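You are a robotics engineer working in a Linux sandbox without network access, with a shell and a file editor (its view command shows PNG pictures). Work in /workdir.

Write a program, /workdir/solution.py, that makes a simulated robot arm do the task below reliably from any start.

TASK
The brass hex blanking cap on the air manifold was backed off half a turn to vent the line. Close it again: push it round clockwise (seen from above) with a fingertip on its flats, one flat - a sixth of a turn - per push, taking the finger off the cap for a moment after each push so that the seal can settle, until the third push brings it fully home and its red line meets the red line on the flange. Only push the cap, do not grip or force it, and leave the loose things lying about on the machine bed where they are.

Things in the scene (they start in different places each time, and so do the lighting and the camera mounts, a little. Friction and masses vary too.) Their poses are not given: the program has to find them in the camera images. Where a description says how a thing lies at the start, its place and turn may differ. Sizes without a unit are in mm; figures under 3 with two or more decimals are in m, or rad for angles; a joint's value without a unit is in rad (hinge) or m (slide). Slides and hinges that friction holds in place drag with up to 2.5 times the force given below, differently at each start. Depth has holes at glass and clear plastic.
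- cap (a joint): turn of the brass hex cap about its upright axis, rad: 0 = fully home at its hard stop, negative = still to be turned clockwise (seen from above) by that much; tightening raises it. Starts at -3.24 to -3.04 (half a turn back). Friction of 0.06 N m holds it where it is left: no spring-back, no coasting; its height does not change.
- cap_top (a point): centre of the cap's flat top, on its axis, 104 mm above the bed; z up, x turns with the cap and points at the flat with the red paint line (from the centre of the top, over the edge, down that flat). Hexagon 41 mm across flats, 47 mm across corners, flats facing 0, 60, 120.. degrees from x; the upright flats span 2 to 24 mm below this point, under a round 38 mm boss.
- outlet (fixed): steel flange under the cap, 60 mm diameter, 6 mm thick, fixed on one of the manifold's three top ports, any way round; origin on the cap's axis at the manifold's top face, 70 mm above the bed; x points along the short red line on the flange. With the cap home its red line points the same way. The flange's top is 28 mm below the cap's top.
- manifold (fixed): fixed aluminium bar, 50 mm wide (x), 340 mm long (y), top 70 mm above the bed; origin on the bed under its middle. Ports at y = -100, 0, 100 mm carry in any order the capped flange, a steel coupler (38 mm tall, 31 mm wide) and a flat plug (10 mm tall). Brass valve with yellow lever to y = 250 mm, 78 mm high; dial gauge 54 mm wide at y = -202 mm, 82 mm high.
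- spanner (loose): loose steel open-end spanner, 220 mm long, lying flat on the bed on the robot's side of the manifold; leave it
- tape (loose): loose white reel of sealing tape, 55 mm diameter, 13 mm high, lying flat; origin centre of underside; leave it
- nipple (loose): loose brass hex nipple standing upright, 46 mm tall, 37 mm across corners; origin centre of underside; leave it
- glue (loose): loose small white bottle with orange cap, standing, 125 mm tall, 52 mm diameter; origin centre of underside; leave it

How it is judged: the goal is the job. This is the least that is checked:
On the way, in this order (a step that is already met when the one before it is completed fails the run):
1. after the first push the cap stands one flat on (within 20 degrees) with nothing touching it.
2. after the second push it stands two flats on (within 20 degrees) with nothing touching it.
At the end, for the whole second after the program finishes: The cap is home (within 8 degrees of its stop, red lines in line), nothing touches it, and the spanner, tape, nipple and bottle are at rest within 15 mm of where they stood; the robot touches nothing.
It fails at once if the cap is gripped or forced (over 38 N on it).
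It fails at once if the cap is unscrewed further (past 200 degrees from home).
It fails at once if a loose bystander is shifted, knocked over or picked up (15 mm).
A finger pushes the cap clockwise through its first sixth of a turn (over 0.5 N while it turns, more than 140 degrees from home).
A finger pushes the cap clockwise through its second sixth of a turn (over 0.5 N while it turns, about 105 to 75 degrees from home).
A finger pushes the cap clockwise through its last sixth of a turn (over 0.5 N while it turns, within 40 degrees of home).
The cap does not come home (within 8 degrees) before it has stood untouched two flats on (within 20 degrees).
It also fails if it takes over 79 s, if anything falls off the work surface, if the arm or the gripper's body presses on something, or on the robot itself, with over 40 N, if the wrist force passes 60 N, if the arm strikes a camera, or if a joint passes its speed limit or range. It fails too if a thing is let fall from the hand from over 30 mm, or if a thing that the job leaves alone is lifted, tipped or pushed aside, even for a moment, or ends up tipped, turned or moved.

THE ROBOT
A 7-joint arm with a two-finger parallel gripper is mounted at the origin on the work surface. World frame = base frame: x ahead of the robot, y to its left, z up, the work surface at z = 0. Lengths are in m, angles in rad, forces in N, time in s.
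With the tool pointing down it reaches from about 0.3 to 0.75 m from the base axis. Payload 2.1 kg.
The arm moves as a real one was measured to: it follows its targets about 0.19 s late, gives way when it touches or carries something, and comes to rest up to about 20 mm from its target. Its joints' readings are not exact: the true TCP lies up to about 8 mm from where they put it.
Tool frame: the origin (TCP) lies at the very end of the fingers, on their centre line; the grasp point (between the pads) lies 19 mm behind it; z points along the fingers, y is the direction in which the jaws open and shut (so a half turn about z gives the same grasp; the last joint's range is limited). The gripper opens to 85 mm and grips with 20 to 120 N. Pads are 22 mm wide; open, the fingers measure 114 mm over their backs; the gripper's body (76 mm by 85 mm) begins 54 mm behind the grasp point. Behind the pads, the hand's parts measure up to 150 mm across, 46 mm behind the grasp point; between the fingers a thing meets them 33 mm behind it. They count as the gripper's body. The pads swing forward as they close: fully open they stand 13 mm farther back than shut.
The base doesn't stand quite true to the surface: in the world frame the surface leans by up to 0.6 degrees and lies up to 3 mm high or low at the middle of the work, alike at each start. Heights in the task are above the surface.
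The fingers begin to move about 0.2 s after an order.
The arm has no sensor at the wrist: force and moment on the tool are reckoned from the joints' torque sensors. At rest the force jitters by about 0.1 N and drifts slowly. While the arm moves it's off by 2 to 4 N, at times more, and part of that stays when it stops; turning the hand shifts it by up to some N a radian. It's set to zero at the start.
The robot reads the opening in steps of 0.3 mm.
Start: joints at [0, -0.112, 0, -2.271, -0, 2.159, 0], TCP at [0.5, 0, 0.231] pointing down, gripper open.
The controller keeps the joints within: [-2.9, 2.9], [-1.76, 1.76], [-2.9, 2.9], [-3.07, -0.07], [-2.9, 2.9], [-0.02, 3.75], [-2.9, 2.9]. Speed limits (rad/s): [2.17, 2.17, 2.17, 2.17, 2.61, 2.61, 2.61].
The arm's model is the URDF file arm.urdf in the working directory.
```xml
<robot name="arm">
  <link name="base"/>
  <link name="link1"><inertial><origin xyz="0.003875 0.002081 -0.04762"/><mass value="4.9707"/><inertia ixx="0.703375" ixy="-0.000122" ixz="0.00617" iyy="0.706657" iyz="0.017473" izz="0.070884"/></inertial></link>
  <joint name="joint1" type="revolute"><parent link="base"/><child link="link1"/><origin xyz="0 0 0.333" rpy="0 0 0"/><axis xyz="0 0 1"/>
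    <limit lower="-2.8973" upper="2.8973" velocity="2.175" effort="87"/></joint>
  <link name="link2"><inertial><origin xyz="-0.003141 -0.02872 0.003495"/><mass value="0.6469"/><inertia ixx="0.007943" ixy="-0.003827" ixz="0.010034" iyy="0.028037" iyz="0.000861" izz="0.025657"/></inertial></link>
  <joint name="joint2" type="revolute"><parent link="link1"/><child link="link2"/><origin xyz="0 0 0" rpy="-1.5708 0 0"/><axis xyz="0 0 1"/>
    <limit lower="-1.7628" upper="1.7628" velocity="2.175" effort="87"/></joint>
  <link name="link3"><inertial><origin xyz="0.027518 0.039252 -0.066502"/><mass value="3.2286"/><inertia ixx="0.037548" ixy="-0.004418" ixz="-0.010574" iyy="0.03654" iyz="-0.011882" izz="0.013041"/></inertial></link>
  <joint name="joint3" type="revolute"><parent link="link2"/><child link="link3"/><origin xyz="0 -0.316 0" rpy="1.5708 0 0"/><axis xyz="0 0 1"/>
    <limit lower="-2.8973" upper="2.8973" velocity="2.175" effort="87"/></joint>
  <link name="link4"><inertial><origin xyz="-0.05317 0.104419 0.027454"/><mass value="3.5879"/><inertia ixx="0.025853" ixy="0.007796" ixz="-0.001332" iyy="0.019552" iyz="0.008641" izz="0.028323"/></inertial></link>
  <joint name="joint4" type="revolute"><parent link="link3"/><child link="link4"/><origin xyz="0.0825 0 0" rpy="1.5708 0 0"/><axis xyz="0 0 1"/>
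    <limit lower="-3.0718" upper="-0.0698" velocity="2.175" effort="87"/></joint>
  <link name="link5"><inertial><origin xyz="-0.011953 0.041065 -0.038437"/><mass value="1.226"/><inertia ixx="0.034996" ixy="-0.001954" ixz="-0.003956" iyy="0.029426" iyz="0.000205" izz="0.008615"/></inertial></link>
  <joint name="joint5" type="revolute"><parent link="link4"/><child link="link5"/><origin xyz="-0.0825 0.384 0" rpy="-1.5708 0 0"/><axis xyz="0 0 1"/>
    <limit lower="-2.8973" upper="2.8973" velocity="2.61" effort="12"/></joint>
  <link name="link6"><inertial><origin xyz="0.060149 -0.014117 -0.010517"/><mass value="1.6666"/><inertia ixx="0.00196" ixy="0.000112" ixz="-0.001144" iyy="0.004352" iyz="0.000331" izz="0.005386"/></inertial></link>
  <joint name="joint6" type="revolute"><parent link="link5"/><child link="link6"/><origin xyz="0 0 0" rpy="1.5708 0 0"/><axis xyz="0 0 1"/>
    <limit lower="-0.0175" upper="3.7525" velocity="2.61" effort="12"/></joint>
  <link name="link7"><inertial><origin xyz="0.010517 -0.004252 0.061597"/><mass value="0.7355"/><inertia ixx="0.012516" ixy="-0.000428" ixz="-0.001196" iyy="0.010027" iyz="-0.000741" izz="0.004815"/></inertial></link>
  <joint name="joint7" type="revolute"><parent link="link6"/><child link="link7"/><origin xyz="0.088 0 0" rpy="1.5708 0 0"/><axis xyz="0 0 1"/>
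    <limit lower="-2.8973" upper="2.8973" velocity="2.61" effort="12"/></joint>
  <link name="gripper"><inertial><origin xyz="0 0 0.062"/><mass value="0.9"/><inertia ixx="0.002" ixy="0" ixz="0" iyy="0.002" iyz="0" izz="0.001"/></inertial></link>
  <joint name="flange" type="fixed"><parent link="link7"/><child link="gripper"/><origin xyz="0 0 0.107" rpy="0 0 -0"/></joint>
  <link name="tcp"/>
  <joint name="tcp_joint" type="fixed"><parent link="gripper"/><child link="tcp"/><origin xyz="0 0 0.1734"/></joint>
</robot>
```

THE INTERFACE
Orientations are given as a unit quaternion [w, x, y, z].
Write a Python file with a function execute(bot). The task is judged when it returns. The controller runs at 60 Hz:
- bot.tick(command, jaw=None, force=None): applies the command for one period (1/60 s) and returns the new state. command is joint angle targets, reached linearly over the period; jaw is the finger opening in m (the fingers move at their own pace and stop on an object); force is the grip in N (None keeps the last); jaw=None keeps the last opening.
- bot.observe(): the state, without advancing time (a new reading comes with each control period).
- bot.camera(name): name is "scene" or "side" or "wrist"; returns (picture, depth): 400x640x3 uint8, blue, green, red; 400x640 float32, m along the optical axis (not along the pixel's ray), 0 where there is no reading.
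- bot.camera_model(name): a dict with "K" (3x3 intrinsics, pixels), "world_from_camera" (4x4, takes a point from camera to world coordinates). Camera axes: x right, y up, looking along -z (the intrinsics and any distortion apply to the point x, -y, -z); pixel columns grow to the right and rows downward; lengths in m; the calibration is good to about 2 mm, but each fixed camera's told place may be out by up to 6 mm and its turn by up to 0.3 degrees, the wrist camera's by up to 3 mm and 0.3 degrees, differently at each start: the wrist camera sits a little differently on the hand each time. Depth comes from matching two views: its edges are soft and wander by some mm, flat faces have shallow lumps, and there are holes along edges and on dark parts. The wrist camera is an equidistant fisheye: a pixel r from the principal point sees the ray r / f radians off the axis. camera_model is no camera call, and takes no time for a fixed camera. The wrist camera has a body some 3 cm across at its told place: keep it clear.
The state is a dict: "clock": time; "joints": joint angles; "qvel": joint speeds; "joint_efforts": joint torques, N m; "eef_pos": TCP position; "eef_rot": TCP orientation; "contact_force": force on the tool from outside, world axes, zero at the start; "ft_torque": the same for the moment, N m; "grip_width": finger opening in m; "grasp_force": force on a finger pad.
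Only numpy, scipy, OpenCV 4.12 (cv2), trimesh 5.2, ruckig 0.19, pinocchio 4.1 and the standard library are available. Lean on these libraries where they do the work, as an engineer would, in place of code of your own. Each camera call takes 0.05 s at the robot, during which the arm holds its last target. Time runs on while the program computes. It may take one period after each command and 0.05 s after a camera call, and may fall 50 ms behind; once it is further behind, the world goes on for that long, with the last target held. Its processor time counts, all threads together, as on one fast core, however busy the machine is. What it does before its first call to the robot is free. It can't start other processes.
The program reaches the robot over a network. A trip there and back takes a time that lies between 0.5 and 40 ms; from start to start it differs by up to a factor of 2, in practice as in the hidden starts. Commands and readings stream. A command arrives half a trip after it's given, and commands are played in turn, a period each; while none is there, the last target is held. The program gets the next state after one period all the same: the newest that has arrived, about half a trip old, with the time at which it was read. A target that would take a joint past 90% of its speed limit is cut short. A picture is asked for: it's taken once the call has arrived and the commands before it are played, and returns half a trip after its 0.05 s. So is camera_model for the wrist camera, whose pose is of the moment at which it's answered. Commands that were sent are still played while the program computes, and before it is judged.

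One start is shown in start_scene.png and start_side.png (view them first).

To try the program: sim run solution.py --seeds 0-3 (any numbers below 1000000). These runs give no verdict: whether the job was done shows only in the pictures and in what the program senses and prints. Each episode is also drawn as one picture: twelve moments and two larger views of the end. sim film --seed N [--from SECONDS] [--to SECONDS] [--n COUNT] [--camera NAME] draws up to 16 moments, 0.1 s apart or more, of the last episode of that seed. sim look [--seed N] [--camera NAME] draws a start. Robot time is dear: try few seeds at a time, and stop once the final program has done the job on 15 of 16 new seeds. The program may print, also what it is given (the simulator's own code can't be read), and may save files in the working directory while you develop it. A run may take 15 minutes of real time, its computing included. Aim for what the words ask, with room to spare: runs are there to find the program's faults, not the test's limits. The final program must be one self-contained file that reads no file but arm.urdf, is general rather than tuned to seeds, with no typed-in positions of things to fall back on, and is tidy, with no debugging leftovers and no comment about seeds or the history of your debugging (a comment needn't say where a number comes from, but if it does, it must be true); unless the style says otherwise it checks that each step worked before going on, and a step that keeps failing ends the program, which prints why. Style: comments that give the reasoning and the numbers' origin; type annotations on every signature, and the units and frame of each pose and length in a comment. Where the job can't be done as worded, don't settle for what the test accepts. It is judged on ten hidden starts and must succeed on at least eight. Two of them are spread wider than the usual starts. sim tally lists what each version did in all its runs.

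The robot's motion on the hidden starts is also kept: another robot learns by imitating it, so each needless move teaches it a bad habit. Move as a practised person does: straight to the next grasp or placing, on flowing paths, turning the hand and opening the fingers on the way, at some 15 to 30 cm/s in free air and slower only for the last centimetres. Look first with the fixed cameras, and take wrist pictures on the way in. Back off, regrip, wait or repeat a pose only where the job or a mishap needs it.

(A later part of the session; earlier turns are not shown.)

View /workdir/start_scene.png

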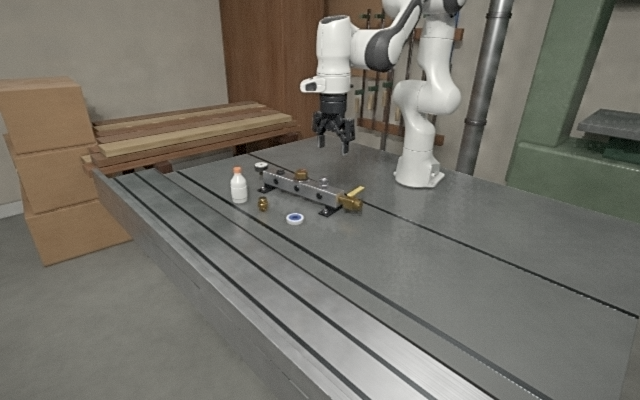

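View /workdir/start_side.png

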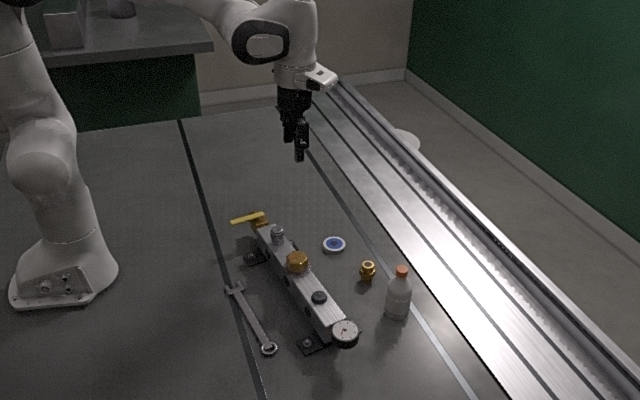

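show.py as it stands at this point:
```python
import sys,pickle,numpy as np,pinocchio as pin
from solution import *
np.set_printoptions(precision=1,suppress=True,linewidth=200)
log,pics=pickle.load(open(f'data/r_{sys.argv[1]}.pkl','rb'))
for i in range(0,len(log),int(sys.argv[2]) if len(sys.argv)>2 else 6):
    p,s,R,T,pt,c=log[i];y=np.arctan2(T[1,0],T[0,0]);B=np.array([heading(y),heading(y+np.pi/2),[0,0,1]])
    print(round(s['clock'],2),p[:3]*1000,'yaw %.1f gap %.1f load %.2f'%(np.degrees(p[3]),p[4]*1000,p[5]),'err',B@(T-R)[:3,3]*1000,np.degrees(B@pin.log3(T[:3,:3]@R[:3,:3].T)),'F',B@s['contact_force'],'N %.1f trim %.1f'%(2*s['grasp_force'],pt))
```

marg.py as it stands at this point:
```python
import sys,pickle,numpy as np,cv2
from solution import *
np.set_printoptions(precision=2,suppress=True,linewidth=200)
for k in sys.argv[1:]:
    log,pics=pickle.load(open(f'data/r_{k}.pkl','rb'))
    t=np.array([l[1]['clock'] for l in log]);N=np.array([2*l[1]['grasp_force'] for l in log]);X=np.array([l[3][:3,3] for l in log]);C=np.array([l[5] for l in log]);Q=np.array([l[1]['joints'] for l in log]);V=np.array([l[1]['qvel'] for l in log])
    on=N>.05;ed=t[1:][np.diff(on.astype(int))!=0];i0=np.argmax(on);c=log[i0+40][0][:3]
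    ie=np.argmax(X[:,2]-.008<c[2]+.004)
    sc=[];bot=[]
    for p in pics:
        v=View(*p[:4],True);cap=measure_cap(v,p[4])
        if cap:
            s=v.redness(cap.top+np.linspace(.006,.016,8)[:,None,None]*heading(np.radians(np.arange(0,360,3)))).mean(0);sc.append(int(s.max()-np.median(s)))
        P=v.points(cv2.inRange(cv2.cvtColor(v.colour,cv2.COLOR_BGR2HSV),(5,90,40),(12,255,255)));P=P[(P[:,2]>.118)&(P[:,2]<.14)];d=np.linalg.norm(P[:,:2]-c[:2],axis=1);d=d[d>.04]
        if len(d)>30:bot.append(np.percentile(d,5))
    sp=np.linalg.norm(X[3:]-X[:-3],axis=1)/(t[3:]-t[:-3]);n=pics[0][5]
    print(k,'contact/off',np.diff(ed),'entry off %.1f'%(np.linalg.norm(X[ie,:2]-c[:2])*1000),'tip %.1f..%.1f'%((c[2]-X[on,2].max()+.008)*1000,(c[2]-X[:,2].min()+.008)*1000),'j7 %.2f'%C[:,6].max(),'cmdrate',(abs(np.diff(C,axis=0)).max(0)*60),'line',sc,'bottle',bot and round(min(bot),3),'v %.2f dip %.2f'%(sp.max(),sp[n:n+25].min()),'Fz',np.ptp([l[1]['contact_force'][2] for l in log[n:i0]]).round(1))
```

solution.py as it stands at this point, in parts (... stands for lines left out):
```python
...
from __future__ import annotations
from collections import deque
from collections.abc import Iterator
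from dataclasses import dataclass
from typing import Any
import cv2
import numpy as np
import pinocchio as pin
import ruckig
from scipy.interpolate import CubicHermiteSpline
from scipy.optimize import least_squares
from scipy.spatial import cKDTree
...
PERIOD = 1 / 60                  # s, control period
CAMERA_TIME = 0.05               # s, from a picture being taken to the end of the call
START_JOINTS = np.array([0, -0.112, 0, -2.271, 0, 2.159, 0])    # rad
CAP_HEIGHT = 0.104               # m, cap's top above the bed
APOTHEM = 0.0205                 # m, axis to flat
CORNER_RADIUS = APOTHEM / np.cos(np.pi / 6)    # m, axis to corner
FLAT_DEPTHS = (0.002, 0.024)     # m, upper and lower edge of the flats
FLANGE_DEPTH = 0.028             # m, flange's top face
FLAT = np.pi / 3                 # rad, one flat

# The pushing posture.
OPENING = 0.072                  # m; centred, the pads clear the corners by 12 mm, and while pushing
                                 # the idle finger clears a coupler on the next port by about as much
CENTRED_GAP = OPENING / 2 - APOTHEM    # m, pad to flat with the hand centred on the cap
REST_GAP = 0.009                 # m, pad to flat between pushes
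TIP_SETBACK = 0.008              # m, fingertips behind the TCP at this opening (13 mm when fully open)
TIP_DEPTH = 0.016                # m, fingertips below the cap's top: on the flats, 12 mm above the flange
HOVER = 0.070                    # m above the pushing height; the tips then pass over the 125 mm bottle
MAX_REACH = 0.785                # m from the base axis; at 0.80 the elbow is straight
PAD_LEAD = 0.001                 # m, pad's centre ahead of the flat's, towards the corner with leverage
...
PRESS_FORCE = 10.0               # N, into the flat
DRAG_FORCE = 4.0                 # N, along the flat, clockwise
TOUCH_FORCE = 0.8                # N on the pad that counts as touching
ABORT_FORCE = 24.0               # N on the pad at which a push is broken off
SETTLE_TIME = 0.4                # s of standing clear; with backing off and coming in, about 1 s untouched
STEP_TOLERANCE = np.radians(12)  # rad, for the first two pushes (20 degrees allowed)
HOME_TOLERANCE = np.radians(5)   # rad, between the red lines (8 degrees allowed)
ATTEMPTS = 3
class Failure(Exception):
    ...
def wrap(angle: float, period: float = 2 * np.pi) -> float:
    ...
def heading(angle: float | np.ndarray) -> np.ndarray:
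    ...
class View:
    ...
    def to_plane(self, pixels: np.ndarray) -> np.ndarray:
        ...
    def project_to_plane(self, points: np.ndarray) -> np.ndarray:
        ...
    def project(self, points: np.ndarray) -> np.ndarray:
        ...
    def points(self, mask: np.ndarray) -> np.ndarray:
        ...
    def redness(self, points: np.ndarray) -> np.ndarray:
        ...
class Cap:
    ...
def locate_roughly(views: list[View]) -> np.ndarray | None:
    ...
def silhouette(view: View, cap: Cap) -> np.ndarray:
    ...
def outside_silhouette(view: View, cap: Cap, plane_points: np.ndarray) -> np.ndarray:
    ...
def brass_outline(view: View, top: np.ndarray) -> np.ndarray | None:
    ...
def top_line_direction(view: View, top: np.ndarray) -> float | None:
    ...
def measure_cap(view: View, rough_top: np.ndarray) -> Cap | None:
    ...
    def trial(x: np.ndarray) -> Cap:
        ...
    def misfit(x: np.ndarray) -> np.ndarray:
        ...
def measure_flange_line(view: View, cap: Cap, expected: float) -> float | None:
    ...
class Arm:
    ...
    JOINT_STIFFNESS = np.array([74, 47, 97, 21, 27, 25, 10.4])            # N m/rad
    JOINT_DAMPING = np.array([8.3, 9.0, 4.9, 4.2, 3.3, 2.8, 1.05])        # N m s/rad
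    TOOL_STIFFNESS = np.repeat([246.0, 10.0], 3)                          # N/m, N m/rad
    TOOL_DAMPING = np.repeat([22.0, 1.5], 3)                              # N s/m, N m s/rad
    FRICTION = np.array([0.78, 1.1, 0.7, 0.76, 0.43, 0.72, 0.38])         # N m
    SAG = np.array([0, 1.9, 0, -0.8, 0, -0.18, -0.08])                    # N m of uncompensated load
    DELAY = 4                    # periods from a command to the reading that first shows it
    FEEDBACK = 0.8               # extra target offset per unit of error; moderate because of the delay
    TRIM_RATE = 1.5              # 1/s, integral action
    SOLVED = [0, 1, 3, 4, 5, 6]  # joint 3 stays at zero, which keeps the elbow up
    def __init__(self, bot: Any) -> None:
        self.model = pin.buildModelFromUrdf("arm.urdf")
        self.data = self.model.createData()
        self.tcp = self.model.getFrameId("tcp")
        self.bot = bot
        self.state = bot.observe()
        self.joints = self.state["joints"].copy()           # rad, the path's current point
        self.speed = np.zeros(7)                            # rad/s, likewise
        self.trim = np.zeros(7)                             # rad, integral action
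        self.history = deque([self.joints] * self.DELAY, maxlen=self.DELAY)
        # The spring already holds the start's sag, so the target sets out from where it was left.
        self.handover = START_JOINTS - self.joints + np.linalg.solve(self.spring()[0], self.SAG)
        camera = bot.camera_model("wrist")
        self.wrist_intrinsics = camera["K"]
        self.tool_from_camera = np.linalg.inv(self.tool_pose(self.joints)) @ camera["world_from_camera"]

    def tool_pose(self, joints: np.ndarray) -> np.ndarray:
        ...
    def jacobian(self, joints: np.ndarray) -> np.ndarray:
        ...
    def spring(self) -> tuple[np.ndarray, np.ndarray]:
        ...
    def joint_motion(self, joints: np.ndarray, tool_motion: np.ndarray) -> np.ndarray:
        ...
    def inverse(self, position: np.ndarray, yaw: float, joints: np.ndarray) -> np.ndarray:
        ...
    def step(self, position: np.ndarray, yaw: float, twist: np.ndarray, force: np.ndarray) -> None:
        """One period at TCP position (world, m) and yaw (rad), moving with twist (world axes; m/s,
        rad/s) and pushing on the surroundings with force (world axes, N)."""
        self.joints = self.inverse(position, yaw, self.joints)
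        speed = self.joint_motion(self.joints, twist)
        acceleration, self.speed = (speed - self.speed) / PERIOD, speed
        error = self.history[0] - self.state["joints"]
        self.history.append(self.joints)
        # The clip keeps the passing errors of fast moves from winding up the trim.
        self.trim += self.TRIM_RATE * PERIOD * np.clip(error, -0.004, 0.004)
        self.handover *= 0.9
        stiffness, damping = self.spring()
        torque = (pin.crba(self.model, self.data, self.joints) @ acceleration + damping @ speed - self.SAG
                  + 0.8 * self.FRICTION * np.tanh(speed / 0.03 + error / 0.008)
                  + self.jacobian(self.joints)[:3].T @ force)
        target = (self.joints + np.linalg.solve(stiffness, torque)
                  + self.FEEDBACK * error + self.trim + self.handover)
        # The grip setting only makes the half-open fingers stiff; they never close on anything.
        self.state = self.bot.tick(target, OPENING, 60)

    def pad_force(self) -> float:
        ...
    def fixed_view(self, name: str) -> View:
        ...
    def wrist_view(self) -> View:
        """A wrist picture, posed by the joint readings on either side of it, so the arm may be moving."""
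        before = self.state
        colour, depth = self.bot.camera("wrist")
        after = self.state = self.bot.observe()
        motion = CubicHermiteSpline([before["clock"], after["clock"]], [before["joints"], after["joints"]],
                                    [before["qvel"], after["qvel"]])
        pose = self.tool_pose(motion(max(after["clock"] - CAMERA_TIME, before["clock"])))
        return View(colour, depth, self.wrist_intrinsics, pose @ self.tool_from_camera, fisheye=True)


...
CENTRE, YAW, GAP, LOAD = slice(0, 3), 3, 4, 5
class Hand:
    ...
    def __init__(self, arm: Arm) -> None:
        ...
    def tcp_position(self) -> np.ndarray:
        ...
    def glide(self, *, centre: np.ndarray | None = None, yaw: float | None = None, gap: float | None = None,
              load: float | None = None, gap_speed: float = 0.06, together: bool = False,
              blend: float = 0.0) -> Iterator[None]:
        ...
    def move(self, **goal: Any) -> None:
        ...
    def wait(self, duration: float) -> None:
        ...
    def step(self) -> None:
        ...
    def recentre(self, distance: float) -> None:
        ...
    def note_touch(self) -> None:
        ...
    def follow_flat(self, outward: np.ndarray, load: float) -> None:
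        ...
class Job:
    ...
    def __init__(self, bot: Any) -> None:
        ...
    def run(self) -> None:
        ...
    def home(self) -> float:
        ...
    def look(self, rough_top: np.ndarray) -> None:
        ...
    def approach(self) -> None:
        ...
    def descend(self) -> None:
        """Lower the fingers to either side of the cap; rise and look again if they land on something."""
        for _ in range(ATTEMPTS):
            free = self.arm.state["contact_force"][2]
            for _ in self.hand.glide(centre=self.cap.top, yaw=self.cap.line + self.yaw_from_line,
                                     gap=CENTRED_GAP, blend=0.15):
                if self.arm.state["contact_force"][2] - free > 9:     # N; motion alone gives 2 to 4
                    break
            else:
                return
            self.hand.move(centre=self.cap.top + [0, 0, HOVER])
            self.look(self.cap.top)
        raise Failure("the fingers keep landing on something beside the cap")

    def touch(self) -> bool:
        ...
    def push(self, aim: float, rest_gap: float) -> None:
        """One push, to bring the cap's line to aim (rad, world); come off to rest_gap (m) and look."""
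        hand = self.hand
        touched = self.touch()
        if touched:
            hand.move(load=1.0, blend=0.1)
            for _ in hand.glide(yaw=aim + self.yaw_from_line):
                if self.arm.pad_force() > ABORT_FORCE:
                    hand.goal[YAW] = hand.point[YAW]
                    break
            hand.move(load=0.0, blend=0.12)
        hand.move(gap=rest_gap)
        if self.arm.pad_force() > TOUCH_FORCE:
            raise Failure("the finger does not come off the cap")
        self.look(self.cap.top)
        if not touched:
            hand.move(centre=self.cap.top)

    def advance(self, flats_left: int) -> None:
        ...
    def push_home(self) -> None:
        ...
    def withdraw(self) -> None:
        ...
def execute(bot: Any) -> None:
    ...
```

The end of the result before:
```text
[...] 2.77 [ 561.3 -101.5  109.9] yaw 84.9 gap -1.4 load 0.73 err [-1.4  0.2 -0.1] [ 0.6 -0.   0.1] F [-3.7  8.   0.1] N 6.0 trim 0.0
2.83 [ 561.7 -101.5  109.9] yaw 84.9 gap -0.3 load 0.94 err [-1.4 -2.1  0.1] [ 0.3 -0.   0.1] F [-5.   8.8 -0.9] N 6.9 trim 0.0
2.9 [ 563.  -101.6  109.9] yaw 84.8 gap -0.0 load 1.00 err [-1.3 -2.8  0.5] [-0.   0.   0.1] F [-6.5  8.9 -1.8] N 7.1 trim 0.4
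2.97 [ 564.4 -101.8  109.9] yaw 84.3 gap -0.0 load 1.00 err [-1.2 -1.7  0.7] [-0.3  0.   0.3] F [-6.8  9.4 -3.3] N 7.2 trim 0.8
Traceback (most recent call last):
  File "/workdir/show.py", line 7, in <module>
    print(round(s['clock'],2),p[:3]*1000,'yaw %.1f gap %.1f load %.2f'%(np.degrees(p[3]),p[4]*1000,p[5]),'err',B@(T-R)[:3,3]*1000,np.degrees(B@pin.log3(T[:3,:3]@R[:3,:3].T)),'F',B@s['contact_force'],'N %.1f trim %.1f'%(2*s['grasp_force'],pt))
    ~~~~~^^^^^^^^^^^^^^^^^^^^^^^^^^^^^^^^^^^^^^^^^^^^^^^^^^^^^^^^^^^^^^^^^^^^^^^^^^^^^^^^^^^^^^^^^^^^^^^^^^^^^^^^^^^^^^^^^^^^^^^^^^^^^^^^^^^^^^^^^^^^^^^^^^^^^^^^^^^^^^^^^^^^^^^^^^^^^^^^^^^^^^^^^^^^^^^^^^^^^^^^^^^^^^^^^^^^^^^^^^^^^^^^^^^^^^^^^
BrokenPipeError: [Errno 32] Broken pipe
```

```bash
cd /workdir; python - <<'E'
s=open('/workdir/solution.py').read()
def rep(a,b):
    global s
    assert s.count(a)==1,a
    s=s.replace(a,b)
rep("""        # The spring already holds the start's sag, so the target sets out from where it was left.
        self.handover = START_JOINTS - self.joints + np.linalg.solve(self.spring()[0], self.SAG)
""","""        self.target = START_JOINTS                          # rad, the last target sent
        self.bridge: np.ndarray | None = None               # rad, see step; None after a pause
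""")
rep("        self.handover *= 0.9\n","")
rep("""        target = (self.joints + np.linalg.solve(stiffness, torque)
                  + self.FEEDBACK * error + self.trim + self.handover)
""","""        target = self.joints + np.linalg.solve(stiffness, torque) + self.FEEDBACK * error + self.trim
        # After a pause in the commands, a fading offset lets the targets carry on without a jump.
        if self.bridge is None:
            self.bridge = self.target + speed * PERIOD - target
        self.bridge *= 0.9
        self.target = target + self.bridge
""")
rep("self.bot.tick(target, OPENING, 60)","self.bot.tick(self.target, OPENING, 60)")
rep("        after = self.state = self.bot.observe()\n","        after = self.state = self.bot.observe()\n        self.bridge = None\n")
rep("on the next port by about as much","on the next port by some 15 mm")
open('/workdir/solution.py','w').write(s)
E
cat solution.py > f1.py; cat >> f1.py <<'E'
measure_flange_line=lambda *a:None
_m=measure_cap;_n=[0]
def measure_cap(v,r):
    _n[0]+=1
    return None if _n[0] in(1,3) else _m(v,r)
E
cat dbg_tail.py >> f1.py
cat solution.py > f2.py; cat >> f2.py <<'E'
_m=measure_cap;_n=[0]
def measure_cap(v,r):
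    _n[0]+=1;c=_m(v,r)
    if _n[0]==1:c.top=c.top+.022*heading(np.arctan2(r[1],r[0])+np.radians(160))
    return c
_p0=Job.push;_k=[0]
def _push(self,aim,g):
    _k[0]+=1;_p0(self,aim+(np.radians(28) if _k[0] in(1,4) else 0),g)
Job.push=_push
E
cat dbg_tail.py >> f2.py
sim run f1.py --seeds 10 | tee o1.txt; sim run f2.py --seeds 11 | tee -a o1.txt; sed -i 's/X\[on,2\].max()+.008/X[on,2].max()-.008/; s/X\[:,2\].min()+.008/X[:,2].min()-.008/; s/X\[:,2\]-.008</X[:,2]+.008</' marg.py; python marg.py $(grep ' log ' o1.txt | awk '{print $2}')
```

```text
seed 10: ran (18.95 s)
  peaks (forces smoothed over 0.04 s; joint_speed as a share of its limit): {'wrist_N': 15.13, 'joint_speed': 0.65}
  printed:
    cap stands 119 degrees from home
    cap stands 59 degrees from home
    cap stands -5 degrees from home
    cap stands -6 degrees from home
    done: the cap is home
    log 556_60
seed 10 drawn, picture: /workdir/pics/film_20_10.png
1 run
seed 11: ran (6.37 s)
  peaks (forces smoothed over 0.04 s; joint_speed as a share of its limit): {'wrist_N': 7.42, 'joint_speed': 0.78}
  printed:
    stopped: the finger does not come off the cap
    log 548_-137
seed 11 drawn, picture: /workdir/pics/film_21_11.png
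1 run
556_60 contact/off [2.   2.73 2.03 1.23 2.18 1.12 1.4 ] entry off 3.2 tip 15.1..17.7 j7 1.71 cmdrate [0.19 0.82 0.15 1.41 0.24 1.62 1.85] line [79, 92, 106, 77, 110, 104, 105] bottle 0.274 v 0.15 dip 0.00 Fz 2.4
548_-137 contact/off [0.57 1.47 0.05 0.07 0.65] entry off 25.3 tip 3.6..19.4 j7 0.00 cmdrate [0.41 0.78 0.11 0.86 0.41 1.48 2.36] line [68] bottle 0.182 v 0.25 dip 0.12 Fz 2.7
```

```bash
cd /workdir; python show.py 548_-137 5 | tail -48; sim film --seed 11 --from 1.5 --to 5 --n 8 --camera wrist
```

```text
1.1 [ 541.4 -128.9  173.1] yaw 52.9 gap 15.5 load 0.00 err [-1.6 -1.  -2.3] [0.3 0.1 1.3] F [0.1 0.4 1.4] N 0.0 trim 0.0
1.18 [ 542.5 -134.9  161.3] yaw 55.1 gap 15.5 load 0.00 err [1.8 0.4 0.9] [0.1 0.  1.1] F [ 1.  -0.6  2.3] N 0.0 trim 0.0
1.27 [ 542.6 -136.7  148.6] yaw 55.7 gap 15.5 load 0.00 err [ 2.9 -0.4  2.7] [-0.1 -0.   1.1] F [ 2.  -0.7  2.4] N 0.0 trim 0.0
1.35 [ 542.6 -134.5  136.3] yaw 54.7 gap 15.5 load 0.00 err [ 0.9 -1.1  2. ] [-0.2 -0.1  1.1] F [ 0.7 -1.1  0.9] N 0.0 trim 0.0
1.43 [ 542.6 -129.3  125.5] yaw 52.1 gap 15.5 load 0.00 err [-1.9 -1.3 -0.2] [-0.1 -0.   1. ] F [-0.5 -1.4  0.9] N 0.0 trim 0.0
1.52 [ 542.6 -123.4  117.2] yaw 48.2 gap 15.5 load 0.00 err [-3.1 -1.6 -2. ] [0.  0.  0.8] F [-0.1 -0.9  0.5] N 0.0 trim 0.0
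1.6 [ 542.6 -119.3  111.7] yaw 43.6 gap 15.5 load 0.00 err [-1.7 -3.2 -1.6] [-0.2 -0.1  0.3] F [-0.9 -1.6  2.2] N 1.0 trim 0.0
1.68 [ 542.6 -118.1  108.9] yaw 39.2 gap 15.5 load 0.00 err [ 0.5 -4.7  1.1] [-0.4 -0.3 -0.1] F [ 0.6 -2.2  2.2] N 1.6 trim 0.0
1.77 [ 542.6 -118.   108. ] yaw 35.9 gap 15.5 load 0.00 err [ 2.  -4.2  3. ] [-0.5 -0.4 -0.3] F [ 1.8 -3.7  1.6] N 3.0 trim 0.0
1.85 [ 542.6 -118.   108. ] yaw 34.1 gap 15.5 load 0.00 err [ 2.7 -3.6  3.4] [-0.4 -0.4 -0.4] F [ 1.9 -3.4  1. ] N 3.0 trim 0.0
1.93 [ 534.4 -105.9  108. ] yaw 33.6 gap -0.0 load 0.04 err [ 2.8 -3.3  3.3] [-0.4 -0.4 -0.4] F [ 1.2 -2.8  1.7] N 2.2 trim 0.0
2.02 [ 535.5 -107.6  108. ] yaw 33.6 gap -0.0 load 0.28 err [ 2.8 -1.9  3.3] [-0.4 -0.4 -0.2] F [ 1.5 -3.6  1.9] N 2.8 trim 0.0
2.1 [ 535.9 -108.2  108. ] yaw 33.6 gap -0.0 load 0.66 err [ 2.7 -0.3  3.4] [-0.4 -0.4 -0.2] F [ 0.9 -1.5  1.4] N 1.1 trim 0.0
2.18 [ 535.9 -108.3  108. ] yaw 33.6 gap -0.0 load 0.94 err [ 2.  -1.1  3.4] [-0.4 -0.4 -0.3] F [-0.2  0.7  0.6] N 0.0 trim 0.0
2.27 [ 535.9 -108.3  108. ] yaw 33.4 gap -0.0 load 1.00 err [ 1.9 -6.2  4.7] [-0.7 -0.6 -0.3] F [-0.1  0.   1. ] N 0.0 trim 1.7
2.35 [ 535.9 -108.3  108. ] yaw 32.5 gap -0.0 load 1.00 err [  2.5 -12.3   6.6] [-1.  -0.8 -0.3] F [ 0.  -1.5  1.1] N 0.0 trim 3.3
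2.43 [ 535.9 -108.3  108. ] yaw 30.0 gap -0.0 load 1.00 err [  2.1 -15.3   7.4] [-1.1 -0.9  0.3] F [ 0.3 -1.4  1.8] N 0.0 trim 4.0
2.52 [ 535.9 -108.3  108. ] yaw 26.0 gap -0.0 load 1.00 err [  2.9 -15.9   7.4] [-1.  -0.9  0.6] F [ 0.6 -0.6  1.6] N 0.0 trim 4.0
2.6 [ 535.9 -108.3  108. ] yaw 20.7 gap -0.0 load 1.00 err [  5.1 -15.4   7.2] [-0.9 -1.   0.4] F [-0.2 -0.6  1.4] N 0.0 trim 4.0
2.68 [ 535.9 -108.3  108. ] yaw 15.0 gap -0.0 load 1.00 err [  6.7 -14.4   6.1] [-0.8 -1.   0.1] F [ 0.6 -0.7  1.2] N 0.0 trim 4.0
2.77 [ 535.9 -108.3  108. ] yaw 9.6 gap -0.0 load 1.00 err [  6.7 -14.1   4.3] [-0.6 -0.8 -0.3] F [ 0.6 -0.3  1. ] N 0.0 trim 4.0
2.85 [ 535.9 -108.3  108. ] yaw 5.4 gap -0.0 load 1.00 err [  5.6 -14.9   2.6] [-0.5 -0.7 -0.6] F [ 0.6 -0.6  1.1] N 0.0 trim 4.0
2.93 [ 535.9 -108.3  108. ] yaw 2.8 gap -0.0 load 1.00 err [  4.3 -15.6   1.8] [-0.4 -0.5 -0.9] F [ 0.6 -1.1  1.5] N 0.0 trim 4.0
3.02 [ 535.9 -108.3  108. ] yaw 1.7 gap -0.0 load 1.00 err [  3.9 -15.4   2.1] [-0.4 -0.5 -1. ] F [1.1 0.1 1.4] N 0.0 trim 4.0
3.1 [ 535.9 -108.3  108. ] yaw 1.6 gap -0.0 load 1.00 err [  4.  -15.3   3. ] [-0.4 -0.6 -0.8] F [ 0.9 -0.1  0.9] N 0.0 trim 4.0
3.18 [ 535.9 -108.3  108. ] yaw 1.6 gap -0.0 load 0.98 err [  4.1 -15.3   3.5] [-0.4 -0.6 -0.8] F [ 0.4 -0.3  1.1] N 0.0 trim 4.0
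3.27 [ 535.9 -108.3  108. ] yaw 1.6 gap -0.0 load 0.79 err [  4.  -15.2   3.4] [-0.4 -0.6 -0.8] F [ 0.6 -0.6  0.8] N 0.0 trim 4.0
3.35 [ 535.9 -108.3  108. ] yaw 1.6 gap -0.0 load 0.42 err [  3.5 -14.1   2.8] [-0.4 -0.5 -0.7] F [ 0.5 -1.5  1.1] N 0.0 trim 4.0
3.43 [ 535.9 -108.3  108. ] yaw 1.6 gap -0.0 load 0.10 err [ 2.4 -9.4  1.2] [-0.3 -0.3 -0.3] F [ 1.  -1.7  1.4] N 0.0 trim 4.0
3.52 [ 535.9 -108.3  108. ] yaw 1.6 gap 0.3 load 0.00 err [ 0.9 -0.5 -1.4] [-0.1  0.   0.3] F [ 0.2 -0.9  1.2] N 0.0 trim 4.0
3.6 [ 535.9 -108.3  108. ] yaw 1.6 gap 2.1 load -0.00 err [ 0.1  7.5 -3.4] [0.1 0.3 0.7] F [ -0.7 -17.4   6. ] N 20.9 trim 4.0
3.68 [ 535.9 -108.3  108. ] yaw 1.6 gap 5.3 load -0.00 err [-0.2  3.9 -2.5] [-0.2  0.3  0.4] F [ 0.6 -1.   0.8] N 0.0 trim 4.0
3.77 [ 535.9 -108.3  108. ] yaw 1.6 gap 8.0 load -0.00 err [-0.5  1.4 -1.4] [-0.1  0.2  0.3] F [ 0.8 -2.7 -0.3] N 1.3 trim 4.0
3.85 [ 535.9 -108.3  108. ] yaw 1.6 gap 9.0 load -0.00 err [-1.  -0.3 -0.8] [-0.1  0.2  0.2] F [ 1.2 -2.5  0.1] N 1.2 trim 4.0
3.93 [ 535.9 -108.3  108. ] yaw 1.6 gap 9.0 load -0.00 err [-1.  -0.7 -0.8] [-0.1  0.1  0.2] F [ 0.7 -3.  -0.2] N 1.5 trim 4.0
4.02 [ 537.  -109.3  108.5] yaw 1.6 gap 9.8 load -0.00 err [-1.2 -0.5 -0.9] [-0.1  0.1  0.2] F [ 0.7 -4.  -0. ] N 2.9 trim 4.0
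4.1 [ 539.7 -112.5  110.6] yaw 1.6 gap 12.1 load -0.00 err [-2.9  0.  -1.6] [-0.   0.2  0.2] F [-0.3 -3.8 -2. ] N 2.7 trim 4.0
4.18 [ 542.  -116.1  115.4] yaw 1.6 gap 14.5 load -0.00 err [-5.5  1.1 -3.2] [0.  0.5 0.2] F [-2.  -3.4 -2.6] N 3.3 trim 4.0
4.27 [ 542.6 -117.9  122.8] yaw 1.6 gap 15.5 load -0.00 err [-5.8  1.7 -5.3] [0.1 0.8 0.2] F [-1.8 -2.7 -2.9] N 3.0 trim 4.0
4.35 [ 542.6 -118.   132.6] yaw 1.6 gap 15.5 load -0.00 err [-3.9  1.4 -6.1] [0.  0.6 0.2] F [-0.9 -2.7 -2.8] N 1.7 trim 4.0
4.43 [ 542.6 -118.   143.4] yaw 1.6 gap 15.5 load -0.00 err [-0.3  1.3 -3.7] [-0.1  0.1  0.2] F [ 1.2 -0.7 -0.6] N 0.0 trim 4.0
4.52 [ 542.6 -118.   154.2] yaw 1.6 gap 15.5 load -0.00 err [1.3 2.  0.4] [-0.1 -0.1  0.3] F [ 1.4 -0.2  0.5] N 0.0 trim 4.0
4.6 [ 542.6 -118.   163.8] yaw 1.6 gap 15.5 load -0.00 err [0.4 2.5 3.3] [-0.1 -0.   0.3] F [ 0.7 -0.8  1.1] N 0.0 trim 4.0
4.68 [ 542.6 -118.   171. ] yaw 1.6 gap 15.5 load -0.00 err [-1.1  2.8  3.8] [-0.1 -0.   0.3] F [ 1.  -1.   1.1] N 0.0 trim 4.0
4.77 [ 542.6 -118.   175.6] yaw 1.6 gap 15.5 load -0.00 err [-2.1  3.1  2.4] [-0.1 -0.   0.3] F [ 1.1 -0.7  0.8] N 0.0 trim 4.0
4.85 [ 542.6 -118.   177.5] yaw 1.6 gap 15.5 load -0.00 err [-2.1  3.1  0.4] [-0.1 -0.   0.3] F [ 1.9 -0.7  0.2] N 0.0 trim 4.0
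4.93 [ 542.6 -118.   178. ] yaw 1.6 gap 15.5 load -0.00 err [-2.   3.1 -0.6] [-0.1  0.   0.3] F [ 1.3 -0.5  0. ] N 0.0 trim 4.0
5.02 [ 542.6 -118.   178. ] yaw 1.6 gap 15.5 load -0.00 err [-1.5  2.9 -0.4] [-0.1 -0.   0.3] F [ 1.2 -0.6 -0. ] N 0.0 trim 4.0
picture: /workdir/pics/part_0_11.png
```

```bash
cd /workdir; python - <<'E'
s=open('/workdir/solution.py').read()
def rep(a,b):
    global s
    assert s.count(a)==1,a
    s=s.replace(a,b)
rep("""                if self.arm.state["contact_force"][2] - free > 9:     # N; motion alone gives 2 to 4
""","""                landed = self.arm.state["contact_force"][2] - free > 9     # N; motion alone gives 2 to 4
                if landed or self.arm.pad_force() > TOUCH_FORCE:
""")
rep("rise and look again if they land on something","rise and look again if they meet something")
rep("the fingers keep landing on something beside the cap","the fingers keep meeting something on the way down")
rep("""            self.hand.move(centre=self.cap.top + [0, 0, HOVER])
            self.look""","""            self.hand.move(centre=self.hand.point[CENTRE] + [0, 0, HOVER], yaw=self.hand.point[YAW])
            self.look""")
rep("""                if self.arm.pad_force() > ABORT_FORCE:
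""","""                if not TOUCH_FORCE < self.arm.pad_force() < ABORT_FORCE:     # slipped off, or jammed
""")
open('/workdir/solution.py','w').write(s)
t=open('/workdir/f2.py').read();open('/workdir/f2.py','w').write(s+t[t.index('_m=measure_cap'):])
E
sim run f2.py --seeds 11 | tee o1.txt;python marg.py $(grep ' log ' o1.txt | awk '{print $2}')
```

```text
seed 11: ran (20.66 s)
  peaks (forces smoothed over 0.04 s; joint_speed as a share of its limit): {'wrist_N': 15.48, 'joint_speed': 0.78}
  printed:
    cap stands 148 degrees from home
    cap stands 120 degrees from home
    cap stands 59 degrees from home
    cap stands 20 degrees from home
    cap stands 0 degrees from home
    done: the cap is home
    log 548_-137
seed 11 drawn, picture: /workdir/pics/film_22_11.png
1 run
548_-137 contact/off [0.22 0.12 0.2  2.32 1.72 0.81 1.68 1.22 0.05 0.02 1.97 1.22 1.82 1.12 1.7 ] entry off 6.1 tip 47.4..64.0 j7 2.48 cmdrate [0.41 0.78 0.15 0.86 0.33 1.48 2.36] line [68, 86, 93, 95, 62, 91, 75] bottle 0.168 v 0.25 dip 0.12 Fz 2.7
```

```bash
cd /workdir; sed -n '1,66p;236,600p' solution.py; awk 'length>115' solution.py | wc -l
```

```bash
cd /workdir; sim run solution.py --seeds 100-107 > fin1.txt; grep -v 'drawn\|printed' fin1.txt | sed 's/peaks.*: {/{/' | tr -d '\n' | sed 's/seed /\nseed /g; s/  */ /g; s/cap stands //g; s/ degrees from home//g'; echo; grep drawn fin1.txt
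```

```text
"""Close the manifold's brass hex cap with three pushes of one fingertip.

The half-open hand comes down round the cap and lays one finger pad on one flat; the other finger
stays well clear, so nothing is gripped. The pad pushes lightly while the hand carries it a sixth
of a turn round the cap's axis. Lying flat on the flat, it makes the cap turn as far as the hand
does. After each push the finger comes off, and a wrist picture checks the cap's angle.

Units are m, rad, N and s. The world frame is the robot's base frame, z up. Directions in the level
plane are anticlockwise from world x, so tightening the cap lowers them. The hand always points
down, and its yaw is the direction of the tool's x axis.
"""
from __future__ import annotations

from collections import deque
from collections.abc import Iterator
from dataclasses import dataclass
from typing import Any

import cv2
import numpy as np
import pinocchio as pin
import ruckig
from scipy.interpolate import CubicHermiteSpline
from scipy.optimize import least_squares
from scipy.spatial import cKDTree

cv2.setNumThreads(1)             # all threads' time counts against the robot's clock

# From the task description. Depths are measured down from the cap's top.
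PERIOD = 1 / 60                  # s, control period
CAMERA_TIME = 0.05               # s, from a picture being taken to the end of the call
START_JOINTS = np.array([0, -0.112, 0, -2.271, 0, 2.159, 0])    # rad
CAP_HEIGHT = 0.104               # m, cap's top above the bed
APOTHEM = 0.0205                 # m, axis to flat
CORNER_RADIUS = APOTHEM / np.cos(np.pi / 6)    # m, axis to corner
FLAT_DEPTHS = (0.002, 0.024)     # m, upper and lower edge of the flats
FLANGE_DEPTH = 0.028             # m, flange's top face
FLAT = np.pi / 3                 # rad, one flat

# The pushing posture.
OPENING = 0.072                  # m; centred, the pads clear the corners by 12 mm, and while pushing
                                 # the idle finger clears a coupler on the next port by some 15 mm
CENTRED_GAP = OPENING / 2 - APOTHEM    # m, pad to flat with the hand centred on the cap
REST_GAP = 0.009                 # m, pad to flat between pushes
TIP_SETBACK = 0.008              # m, fingertips behind the TCP at this opening (13 mm when fully open)
TIP_DEPTH = 0.016                # m, fingertips below the cap's top: on the flats, 12 mm above the flange
HOVER = 0.070                    # m above the pushing height; the tips then pass over the 125 mm bottle
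MAX_REACH = 0.785                # m from the base axis; at 0.80 the elbow is straight
PAD_LEAD = 0.001                 # m, pad's centre ahead of the flat's, towards the corner with leverage

# The cap drags with 0.06 to 0.15 N m. 4 N along the flat supplies 0.08 N m, and 10 N into it adds or
# takes up to 0.1 N m as the pressure shifts across the 22 mm pad, so the pad stays flat on it
# over the whole range. Together they are 11 N, against the 38 N allowed.
PRESS_FORCE = 10.0               # N, into the flat
DRAG_FORCE = 4.0                 # N, along the flat, clockwise
TOUCH_FORCE = 0.8                # N on the pad that counts as touching
ABORT_FORCE = 24.0               # N on the pad at which a push is broken off
SETTLE_TIME = 0.4                # s of standing clear; with backing off and coming in, about 1 s untouched
STEP_TOLERANCE = np.radians(12)  # rad, for the first two pushes (20 degrees allowed)
HOME_TOLERANCE = np.radians(5)   # rad, between the red lines (8 degrees allowed)
ATTEMPTS = 3


class Failure(Exception):
    """A step that keeps failing; the message says why."""

    for score, seen in zip(view.redness(grid), clear):
        # A partly hidden line would give a biased direction: 8 degrees to each side must be in view.
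        peak = int(np.argmax(score * seen))
        span = slice(peak - 8, peak + 9)
        if 8 <= peak < len(angles) - 8 and seen[span].all():
            contrast = score[span] - score[span][[0, -1]].max()
            if contrast[8] > 20:
                found.append(np.average(angles[span], weights=np.maximum(contrast - contrast[8] / 3, 0)))
    return float(np.median(found)) if len(found) >= 2 else None


# ---------------------------------------------------------------------------------------- arm

class Arm:
    """Makes the soft, lagging arm follow a path with the hand pointing down, and exert a force.

    The arm acts as a damped spring between its target and its joints. So the torque that a motion
    or a force needs is turned into an offset of the target, and feedback trims what is left.
    """

    # Rounded from a fit to recorded joint motions of this arm, in free air and pushing the cap.
    JOINT_STIFFNESS = np.array([74, 47, 97, 21, 27, 25, 10.4])            # N m/rad
    JOINT_DAMPING = np.array([8.3, 9.0, 4.9, 4.2, 3.3, 2.8, 1.05])        # N m s/rad
    TOOL_STIFFNESS = np.repeat([246.0, 10.0], 3)                          # N/m, N m/rad
    TOOL_DAMPING = np.repeat([22.0, 1.5], 3)                              # N s/m, N m s/rad
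    FRICTION = np.array([0.78, 1.1, 0.7, 0.76, 0.43, 0.72, 0.38])         # N m
    SAG = np.array([0, 1.9, 0, -0.8, 0, -0.18, -0.08])                    # N m of uncompensated load

    DELAY = 4                    # periods from a command to the reading that first shows it
    FEEDBACK = 0.8               # extra target offset per unit of error; moderate because of the delay
    TRIM_RATE = 1.5              # 1/s, integral action
    SOLVED = [0, 1, 3, 4, 5, 6]  # joint 3 stays at zero, which keeps the elbow up

    def __init__(self, bot: Any) -> None:
        self.model = pin.buildModelFromUrdf("arm.urdf")
        self.data = self.model.createData()
        self.tcp = self.model.getFrameId("tcp")
        self.bot = bot
        self.state = bot.observe()
        self.joints = self.state["joints"].copy()           # rad, the path's current point
        self.speed = np.zeros(7)                            # rad/s, likewise
        self.trim = np.zeros(7)                             # rad, integral action
        self.history = deque([self.joints] * self.DELAY, maxlen=self.DELAY)
        self.target = START_JOINTS                          # rad, the last target sent
        self.bridge: np.ndarray | None = None               # rad, see step; None after a pause
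        camera = bot.camera_model("wrist")
        self.wrist_intrinsics = camera["K"]
        self.tool_from_camera = np.linalg.inv(self.tool_pose(self.joints)) @ camera["world_from_camera"]

    def tool_pose(self, joints: np.ndarray) -> np.ndarray:
        """4x4 world from tool (m) at the joint angles (rad)."""
        pin.framesForwardKinematics(self.model, self.data, joints)
        return self.data.oMf[self.tcp].homogeneous

    def jacobian(self, joints: np.ndarray) -> np.ndarray:
        """6x7 Jacobian of the TCP in world axes at the joint angles (rad)."""
        return pin.computeFrameJacobian(self.model, self.data, joints, self.tcp, pin.LOCAL_WORLD_ALIGNED)

    def spring(self) -> tuple[np.ndarray, np.ndarray]:
        """Joint-space stiffness (N m/rad) and damping (N m s/rad) at the path's current point."""
        jacobian = self.jacobian(self.joints)
        return (np.diag(self.JOINT_STIFFNESS) + jacobian.T * self.TOOL_STIFFNESS @ jacobian,
                np.diag(self.JOINT_DAMPING) + jacobian.T * self.TOOL_DAMPING @ jacobian)

    def joint_motion(self, joints: np.ndarray, tool_motion: np.ndarray) -> np.ndarray:
        """Joint motion (rad) for a small shift and turn of the tool (world axes; m, rad), or their rates."""
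        motion = np.zeros(7)
        motion[self.SOLVED] = np.linalg.solve(self.jacobian(joints)[:, self.SOLVED], tool_motion)
        return motion

    def inverse(self, position: np.ndarray, yaw: float, joints: np.ndarray) -> np.ndarray:
        """Joint angles (rad), near the given ones, for the TCP at position (world, m) and yaw (rad)."""
        rotation = np.column_stack([heading(yaw), heading(yaw - np.pi / 2), [0, 0, -1]])
        for _ in range(2):
            pose = self.tool_pose(joints)
            error = np.concatenate([position - pose[:3, 3], pin.log3(rotation @ pose[:3, :3].T)])
            joints = joints + self.joint_motion(joints, error)
        return joints

    def step(self, position: np.ndarray, yaw: float, twist: np.ndarray, force: np.ndarray) -> None:
        """One period at TCP position (world, m) and yaw (rad), moving with twist (world axes; m/s,
        rad/s) and pushing on the surroundings with force (world axes, N)."""
        self.joints = self.inverse(position, yaw, self.joints)
        speed = self.joint_motion(self.joints, twist)
        acceleration, self.speed = (speed - self.speed) / PERIOD, speed
        error = self.history[0] - self.state["joints"]
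        self.history.append(self.joints)
        # The clip keeps the passing errors of fast moves from winding up the trim.
        self.trim += self.TRIM_RATE * PERIOD * np.clip(error, -0.004, 0.004)
        stiffness, damping = self.spring()
        torque = (pin.crba(self.model, self.data, self.joints) @ acceleration + damping @ speed - self.SAG
                  + 0.8 * self.FRICTION * np.tanh(speed / 0.03 + error / 0.008)
                  + self.jacobian(self.joints)[:3].T @ force)
        target = self.joints + np.linalg.solve(stiffness, torque) + self.FEEDBACK * error + self.trim
        # After a pause in the commands, a fading offset lets the targets carry on without a jump.
        if self.bridge is None:
            self.bridge = self.target + speed * PERIOD - target
        self.bridge *= 0.9
        self.target = target + self.bridge
        # The grip setting only makes the half-open fingers stiff; they never close on anything.
        self.state = self.bot.tick(self.target, OPENING, 60)

    def pad_force(self) -> float:
        """Force (N) on the one pad that touches: the reading is the mean over both pads."""
        return 2 * self.state["grasp_force"]

    def fixed_view(self, name: str) -> View:
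        """A picture from the named fixed camera."""
        camera = self.bot.camera_model(name)
        return View(*self.bot.camera(name), camera["K"], camera["world_from_camera"], fisheye=False)

    def wrist_view(self) -> View:
        """A wrist picture, posed by the joint readings on either side of it, so the arm may be moving."""
        before = self.state
        colour, depth = self.bot.camera("wrist")
        after = self.state = self.bot.observe()
        self.bridge = None
        motion = CubicHermiteSpline([before["clock"], after["clock"]], [before["joints"], after["joints"]],
                                    [before["qvel"], after["qvel"]])
        pose = self.tool_pose(motion(max(after["clock"] - CAMERA_TIME, before["clock"])))
        return View(colour, depth, self.wrist_intrinsics, pose @ self.tool_from_camera, fisheye=True)


# ---------------------------------------------------------------------------------------- hand path

# The hand's path is planned about the cap, in six coordinates: the point (world x, y, z; m) that the
# hand takes as the centre of the cap's top, its yaw (rad), the gap (m) between the pushing pad and
# the flat, and the share (0 to 1) of the pushing force. Changing the yaw alone then carries the pad
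# round the cap's axis. The pushing pad is the one on the tool's -y side, to the left of the yaw.
CENTRE, YAW, GAP, LOAD = slice(0, 3), 3, 4, 5


class Hand:
    """Jerk-limited moves of the hand about the cap; a new goal blends into the move under way."""

    def __init__(self, arm: Arm) -> None:
        self.arm = arm
        self.planner = ruckig.Ruckig(6, PERIOD)
        self.plan = ruckig.InputParameter(6)
        self.output = ruckig.OutputParameter(6)
        self.point = np.array([0, 0, 0, 0, CENTRED_GAP, 0])
        self.point[CENTRE] = arm.state["eef_pos"] - self.tcp_position()
        self.goal = self.point.copy()
        self.plan.current_position = self.point
        self.plan.max_acceleration = [0.6, 0.6, 0.4, 4.0, 0.3, 40]
        self.plan.max_jerk = [4.0, 4.0, 2.0, 25.0, 3.0, 400]
        self.press_trim = 0.0            # N, integral action on the pad's force

    def tcp_position(self) -> np.ndarray:
        """TCP position (world, m) at the path's current point."""
        yaw = self.point[YAW]
        return (self.point[CENTRE] + (self.point[GAP] - CENTRED_GAP) * heading(yaw + np.pi / 2)
                + PAD_LEAD * heading(yaw) - [0, 0, TIP_DEPTH + TIP_SETBACK])

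    def glide(self, *, centre: np.ndarray | None = None, yaw: float | None = None, gap: float | None = None,
              load: float | None = None, gap_speed: float = 0.06, together: bool = False,
              blend: float = 0.0) -> Iterator[None]:
        """Head for a goal (world m, rad, m, share; None keeps the last), yielding after each period.

        gap_speed is in m/s. With together the coordinates arrive at once, else each as soon as it can.
        It ends blend seconds before arrival, for the next move to take over.
        """
        for index, value in ((CENTRE, centre), (YAW, yaw), (GAP, gap), (LOAD, load)):
            if value is not None:
                self.goal[index] = value
        self.plan.target_position = self.goal
        self.plan.max_velocity = [0.22, 0.22, 0.16, 1.6, gap_speed, 5]
        self.plan.synchronization = ruckig.Synchronization.Phase if together else ruckig.Synchronization.No
        while True:
            self.step()
            yield
            if self.output.time >= self.output.trajectory.duration - blend:
                return

    def move(self, **goal: Any) -> None:
        """Glide (same arguments) with nothing to watch for."""
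        for _ in self.glide(**goal):
            pass

    def wait(self, duration: float) -> None:
        """Keep to the last goal for the duration (s)."""
        for _ in range(round(duration / PERIOD)):
            self.step()

    def step(self) -> None:
        """Advance the path and the arm by one period."""
        last_position, last_yaw = self.tcp_position(), self.point[YAW]
        self.planner.update(self.plan, self.output)
        self.output.pass_to_input(self.plan)
        self.point = np.array(self.output.new_position)
        position, yaw, load = self.tcp_position(), self.point[YAW], self.point[LOAD]
        twist = np.concatenate([position - last_position, [0, 0, yaw - last_yaw]]) / PERIOD
        along, outward = heading(yaw), heading(yaw + np.pi / 2)
        if load > 0.01:
            self.follow_flat(outward, load)
        force = load * (DRAG_FORCE * along - (PRESS_FORCE + self.press_trim) * outward)
        self.arm.step(position, yaw, twist, force)

    def recentre(self, distance: float) -> None:
        """Shift the centre (world) by the distance (m) towards the pushing pad, and the path with it."""
        offset = distance * heading(self.point[YAW] + np.pi / 2)
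        self.point[CENTRE] += offset
        self.goal[CENTRE] += offset
        self.plan.current_position = self.point
        self.plan.target_position = self.goal

    def note_touch(self) -> None:
        """The pad is on the flat, so the gap is really zero and the centre was off by the difference."""
        gap, self.point[GAP], self.goal[GAP] = self.point[GAP], 0.0, 0.0
        self.recentre(gap)

    def follow_flat(self, outward: np.ndarray, load: float) -> None:
        """Across the flat (outward: its world normal) let the cap set the position, and hold the force."""
        # This absorbs the few mm by which the wrist camera's mount misplaces the cap's axis.
        error = self.arm.state["eef_pos"] - self.arm.tool_pose(self.arm.history[0])[:3, 3]
        if self.arm.pad_force() > TOUCH_FORCE:
            self.recentre(8 * PERIOD * (error @ outward))
        if load > 0.95:
            self.press_trim = np.clip(self.press_trim + 2 * PERIOD * (PRESS_FORCE - self.arm.pad_force()), -4, 4)


# ---------------------------------------------------------------------------------------- the job

class Job:
    """Finding the cap, the three pushes and their checks."""

    def __init__(self, bot: Any) -> None:
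        self.arm = Arm(bot)
        self.hand = Hand(self.arm)
        self.cap: Cap | None = None              # its line is counted on continuously, not wrapped
        self.start_line = 0.0                    # rad, world: the cap's line before the first push
        self.flange_lines: list[float] = []      # rad, world: sightings of the flange's line
        self.yaw_from_line = 0.0                 # rad: yaw that faces the pushed flat, less the cap's line

    def run(self) -> None:
        """Do the job, or raise Failure."""
        self.approach()
        self.descend()
        for flats_left in (2, 1):
            self.advance(flats_left)
        self.push_home()

    def home(self) -> float:
        """Direction (rad, world) of the cap's line at home: the flange's line, or half a turn on."""
        return float(np.median(self.flange_lines)) if self.flange_lines else self.start_line - np.pi

    def look(self, rough_top: np.ndarray) -> None:
        """Measure the cap near rough_top (world, m), and the flange's line if it is in view."""
        for attempt in range(ATTEMPTS):
            if attempt:
                # Another angle moves glare and the fingers; centred, the hand is free to turn.
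                self.hand.move(yaw=self.hand.goal[YAW] + np.radians(15), gap=CENTRED_GAP)
            view = self.arm.wrist_view()
            cap = measure_cap(view, rough_top)
            if cap is not None:
                break
        else:
            raise Failure("the wrist camera cannot make out the cap")
        if self.cap is None:
            self.start_line = cap.line
        else:
            cap.line = self.cap.line + wrap(cap.line - self.cap.line)
        self.cap = cap
        flange_line = measure_flange_line(view, cap, self.start_line - np.pi)
        if flange_line is not None:
            self.flange_lines.append(flange_line)

    def approach(self) -> None:
        """Find the cap, fly towards it, measure it on the way in and choose the flat to push."""
        for _ in range(ATTEMPTS):
            rough_top = locate_roughly([self.arm.fixed_view(name) for name in ("side", "scene")])
            if rough_top is not None:
                break
        else:
            raise Failure("the fixed cameras do not show the cap")
        if np.linalg.norm(rough_top[:2]) > MAX_REACH:
            raise Failure("the cap is out of reach")
        # Winding the wrist 40 to 100 degrees back leaves the last joint room for the half turn.
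        wound_back = np.arctan2(rough_top[1], rough_top[0]) + np.radians(70)
        self.hand.move(centre=rough_top + [0, 0, HOVER], yaw=wound_back, together=True, blend=0.45)
        self.look(rough_top)
        self.yaw_from_line = wound_back + wrap(self.cap.line - np.pi / 2 - wound_back, FLAT) - self.cap.line

    def descend(self) -> None:
        """Lower the fingers to either side of the cap; rise and look again if they meet something."""
        for _ in range(ATTEMPTS):
            free = self.arm.state["contact_force"][2]
            for _ in self.hand.glide(centre=self.cap.top, yaw=self.cap.line + self.yaw_from_line,
                                     gap=CENTRED_GAP, blend=0.15):
                landed = self.arm.state["contact_force"][2] - free > 9     # N; motion alone gives 2 to 4
                if landed or self.arm.pad_force() > TOUCH_FORCE:
                    break
            else:
                return
            self.hand.move(centre=self.hand.point[CENTRE] + [0, 0, HOVER], yaw=self.hand.point[YAW])
            self.look(self.cap.top)
        raise Failure("the fingers keep meeting something on the way down")

    def touch(self) -> bool:
        """Bring the pad square onto the flat; False if it finds nothing there."""
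        yaw = self.cap.line + self.yaw_from_line
        if abs(yaw - self.hand.goal[YAW]) > np.radians(10):
            self.hand.move(yaw=yaw, blend=0.2)
        # The flat is known to some 4 mm, so aim well past it and stop by feel.
        for _ in self.hand.glide(yaw=yaw, gap=-0.008, gap_speed=0.03):
            if self.arm.pad_force() > TOUCH_FORCE:
                self.hand.note_touch()
                return True
        return False

    def push(self, aim: float, rest_gap: float) -> None:
        """One push, to bring the cap's line to aim (rad, world); come off to rest_gap (m) and look."""
        hand = self.hand
        touched = self.touch()
        if touched:
            hand.move(load=1.0, blend=0.1)
            for _ in hand.glide(yaw=aim + self.yaw_from_line):
                if not TOUCH_FORCE < self.arm.pad_force() < ABORT_FORCE:     # slipped off, or jammed
                    hand.goal[YAW] = hand.point[YAW]
                    break
            hand.move(load=0.0, blend=0.12)
        hand.move(gap=rest_gap)
        if self.arm.pad_force() > TOUCH_FORCE:
            raise Failure("the finger does not come off the cap")
        self.look(self.cap.top)
        if not touched:
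            hand.move(centre=self.cap.top)

    def advance(self, flats_left: int) -> None:
        """Push the cap on until it stands flats_left flats from home, and let the seal settle."""
        for _ in range(ATTEMPTS):
            self.push(self.home() + flats_left * FLAT, REST_GAP)
            short = self.cap.line - self.home() - flats_left * FLAT
            print(f"cap stands {np.degrees(self.cap.line - self.home()):.0f} degrees from home")
            if short < -np.radians(20):
                raise Failure("the cap ran past its flat")
            if short < STEP_TOLERANCE:
                self.hand.wait(SETTLE_TIME)
                return
        raise Failure("the cap does not turn on by a flat")

    def push_home(self) -> None:
        """Push the cap against its stop and check that the red lines meet."""
        for _ in range(ATTEMPTS):
            # Aim past home so that the stop ends the turn; the soft arm takes up the rest with a few N.
            # Without a sighting of the flange's line, home is 6 degrees less certain.
            before = self.cap.line
            self.push(self.home() - np.radians(7 if self.flange_lines else 13), CENTRED_GAP)
            short = self.cap.line - self.home()
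            print(f"cap stands {np.degrees(short):.0f} degrees from home")
            if self.flange_lines and abs(short) < HOME_TOLERANCE:
                return
            # With the line still unseen, a push that moves the cap no further has found the stop.
            if not self.flange_lines and abs(short) < np.radians(9) and before - self.cap.line < np.radians(3):
                return
        raise Failure("the cap does not come home")

    def withdraw(self) -> None:
        """Lift the hand straight up, clear of the cap."""
        if self.cap is not None:
            self.hand.move(centre=self.cap.top + [0, 0, HOVER], gap=CENTRED_GAP, load=0.0)
            self.hand.wait(0.1)


def execute(bot: Any) -> None:
0
```

```text

seed 100: ran (14.12 s, 0.06 s of it while the program computed) {'wrist_N': 16.72, 'joint_speed': 0.65} 118 57 1 done: the cap is home
seed 101: ran (14.22 s) {'wrist_N': 21.24, 'joint_speed': 0.66} 119 59 -0 done: the cap is home
seed 102: ran (14.47 s, 0.06 s of it while the program computed) {'wrist_N': 17.13, 'joint_speed': 0.67} 118 60 1 done: the cap is home
seed 103: ran (14.02 s, 0.18 s of it while the program computed) {'wrist_N': 14.06, 'joint_speed': 0.77} 119 50 0 done: the cap is home
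seed 104: ran (14.17 s) {'wrist_N': 16.2, 'joint_speed': 0.65} 119 60 -0 done: the cap is home
seed 105: ran (14.07 s) {'wrist_N': 17.58, 'joint_speed': 0.7} 120 60 -0 done: the cap is home
seed 106: ran (14.11 s) {'wrist_N': 16.03, 'joint_speed': 0.65} 121 59 1 done: the cap is home
seed 107: ran (13.94 s) {'wrist_N': 17.58, 'joint_speed': 0.73} 120 59 -1 done: the cap is home8 run
seed 100 drawn, picture: /workdir/pics/film_30_100.png
seed 101 drawn, picture: /workdir/pics/film_30_101.png
seed 102 drawn, picture: /workdir/pics/film_30_102.png
seed 103 drawn, picture: /workdir/pics/film_30_103.png
seed 104 drawn, picture: /workdir/pics/film_30_104.png
seed 105 drawn, picture: /workdir/pics/film_30_105.png
seed 106 drawn, picture: /workdir/pics/film_30_106.png
seed 107 drawn, picture: /workdir/pics/film_30_107.png
```

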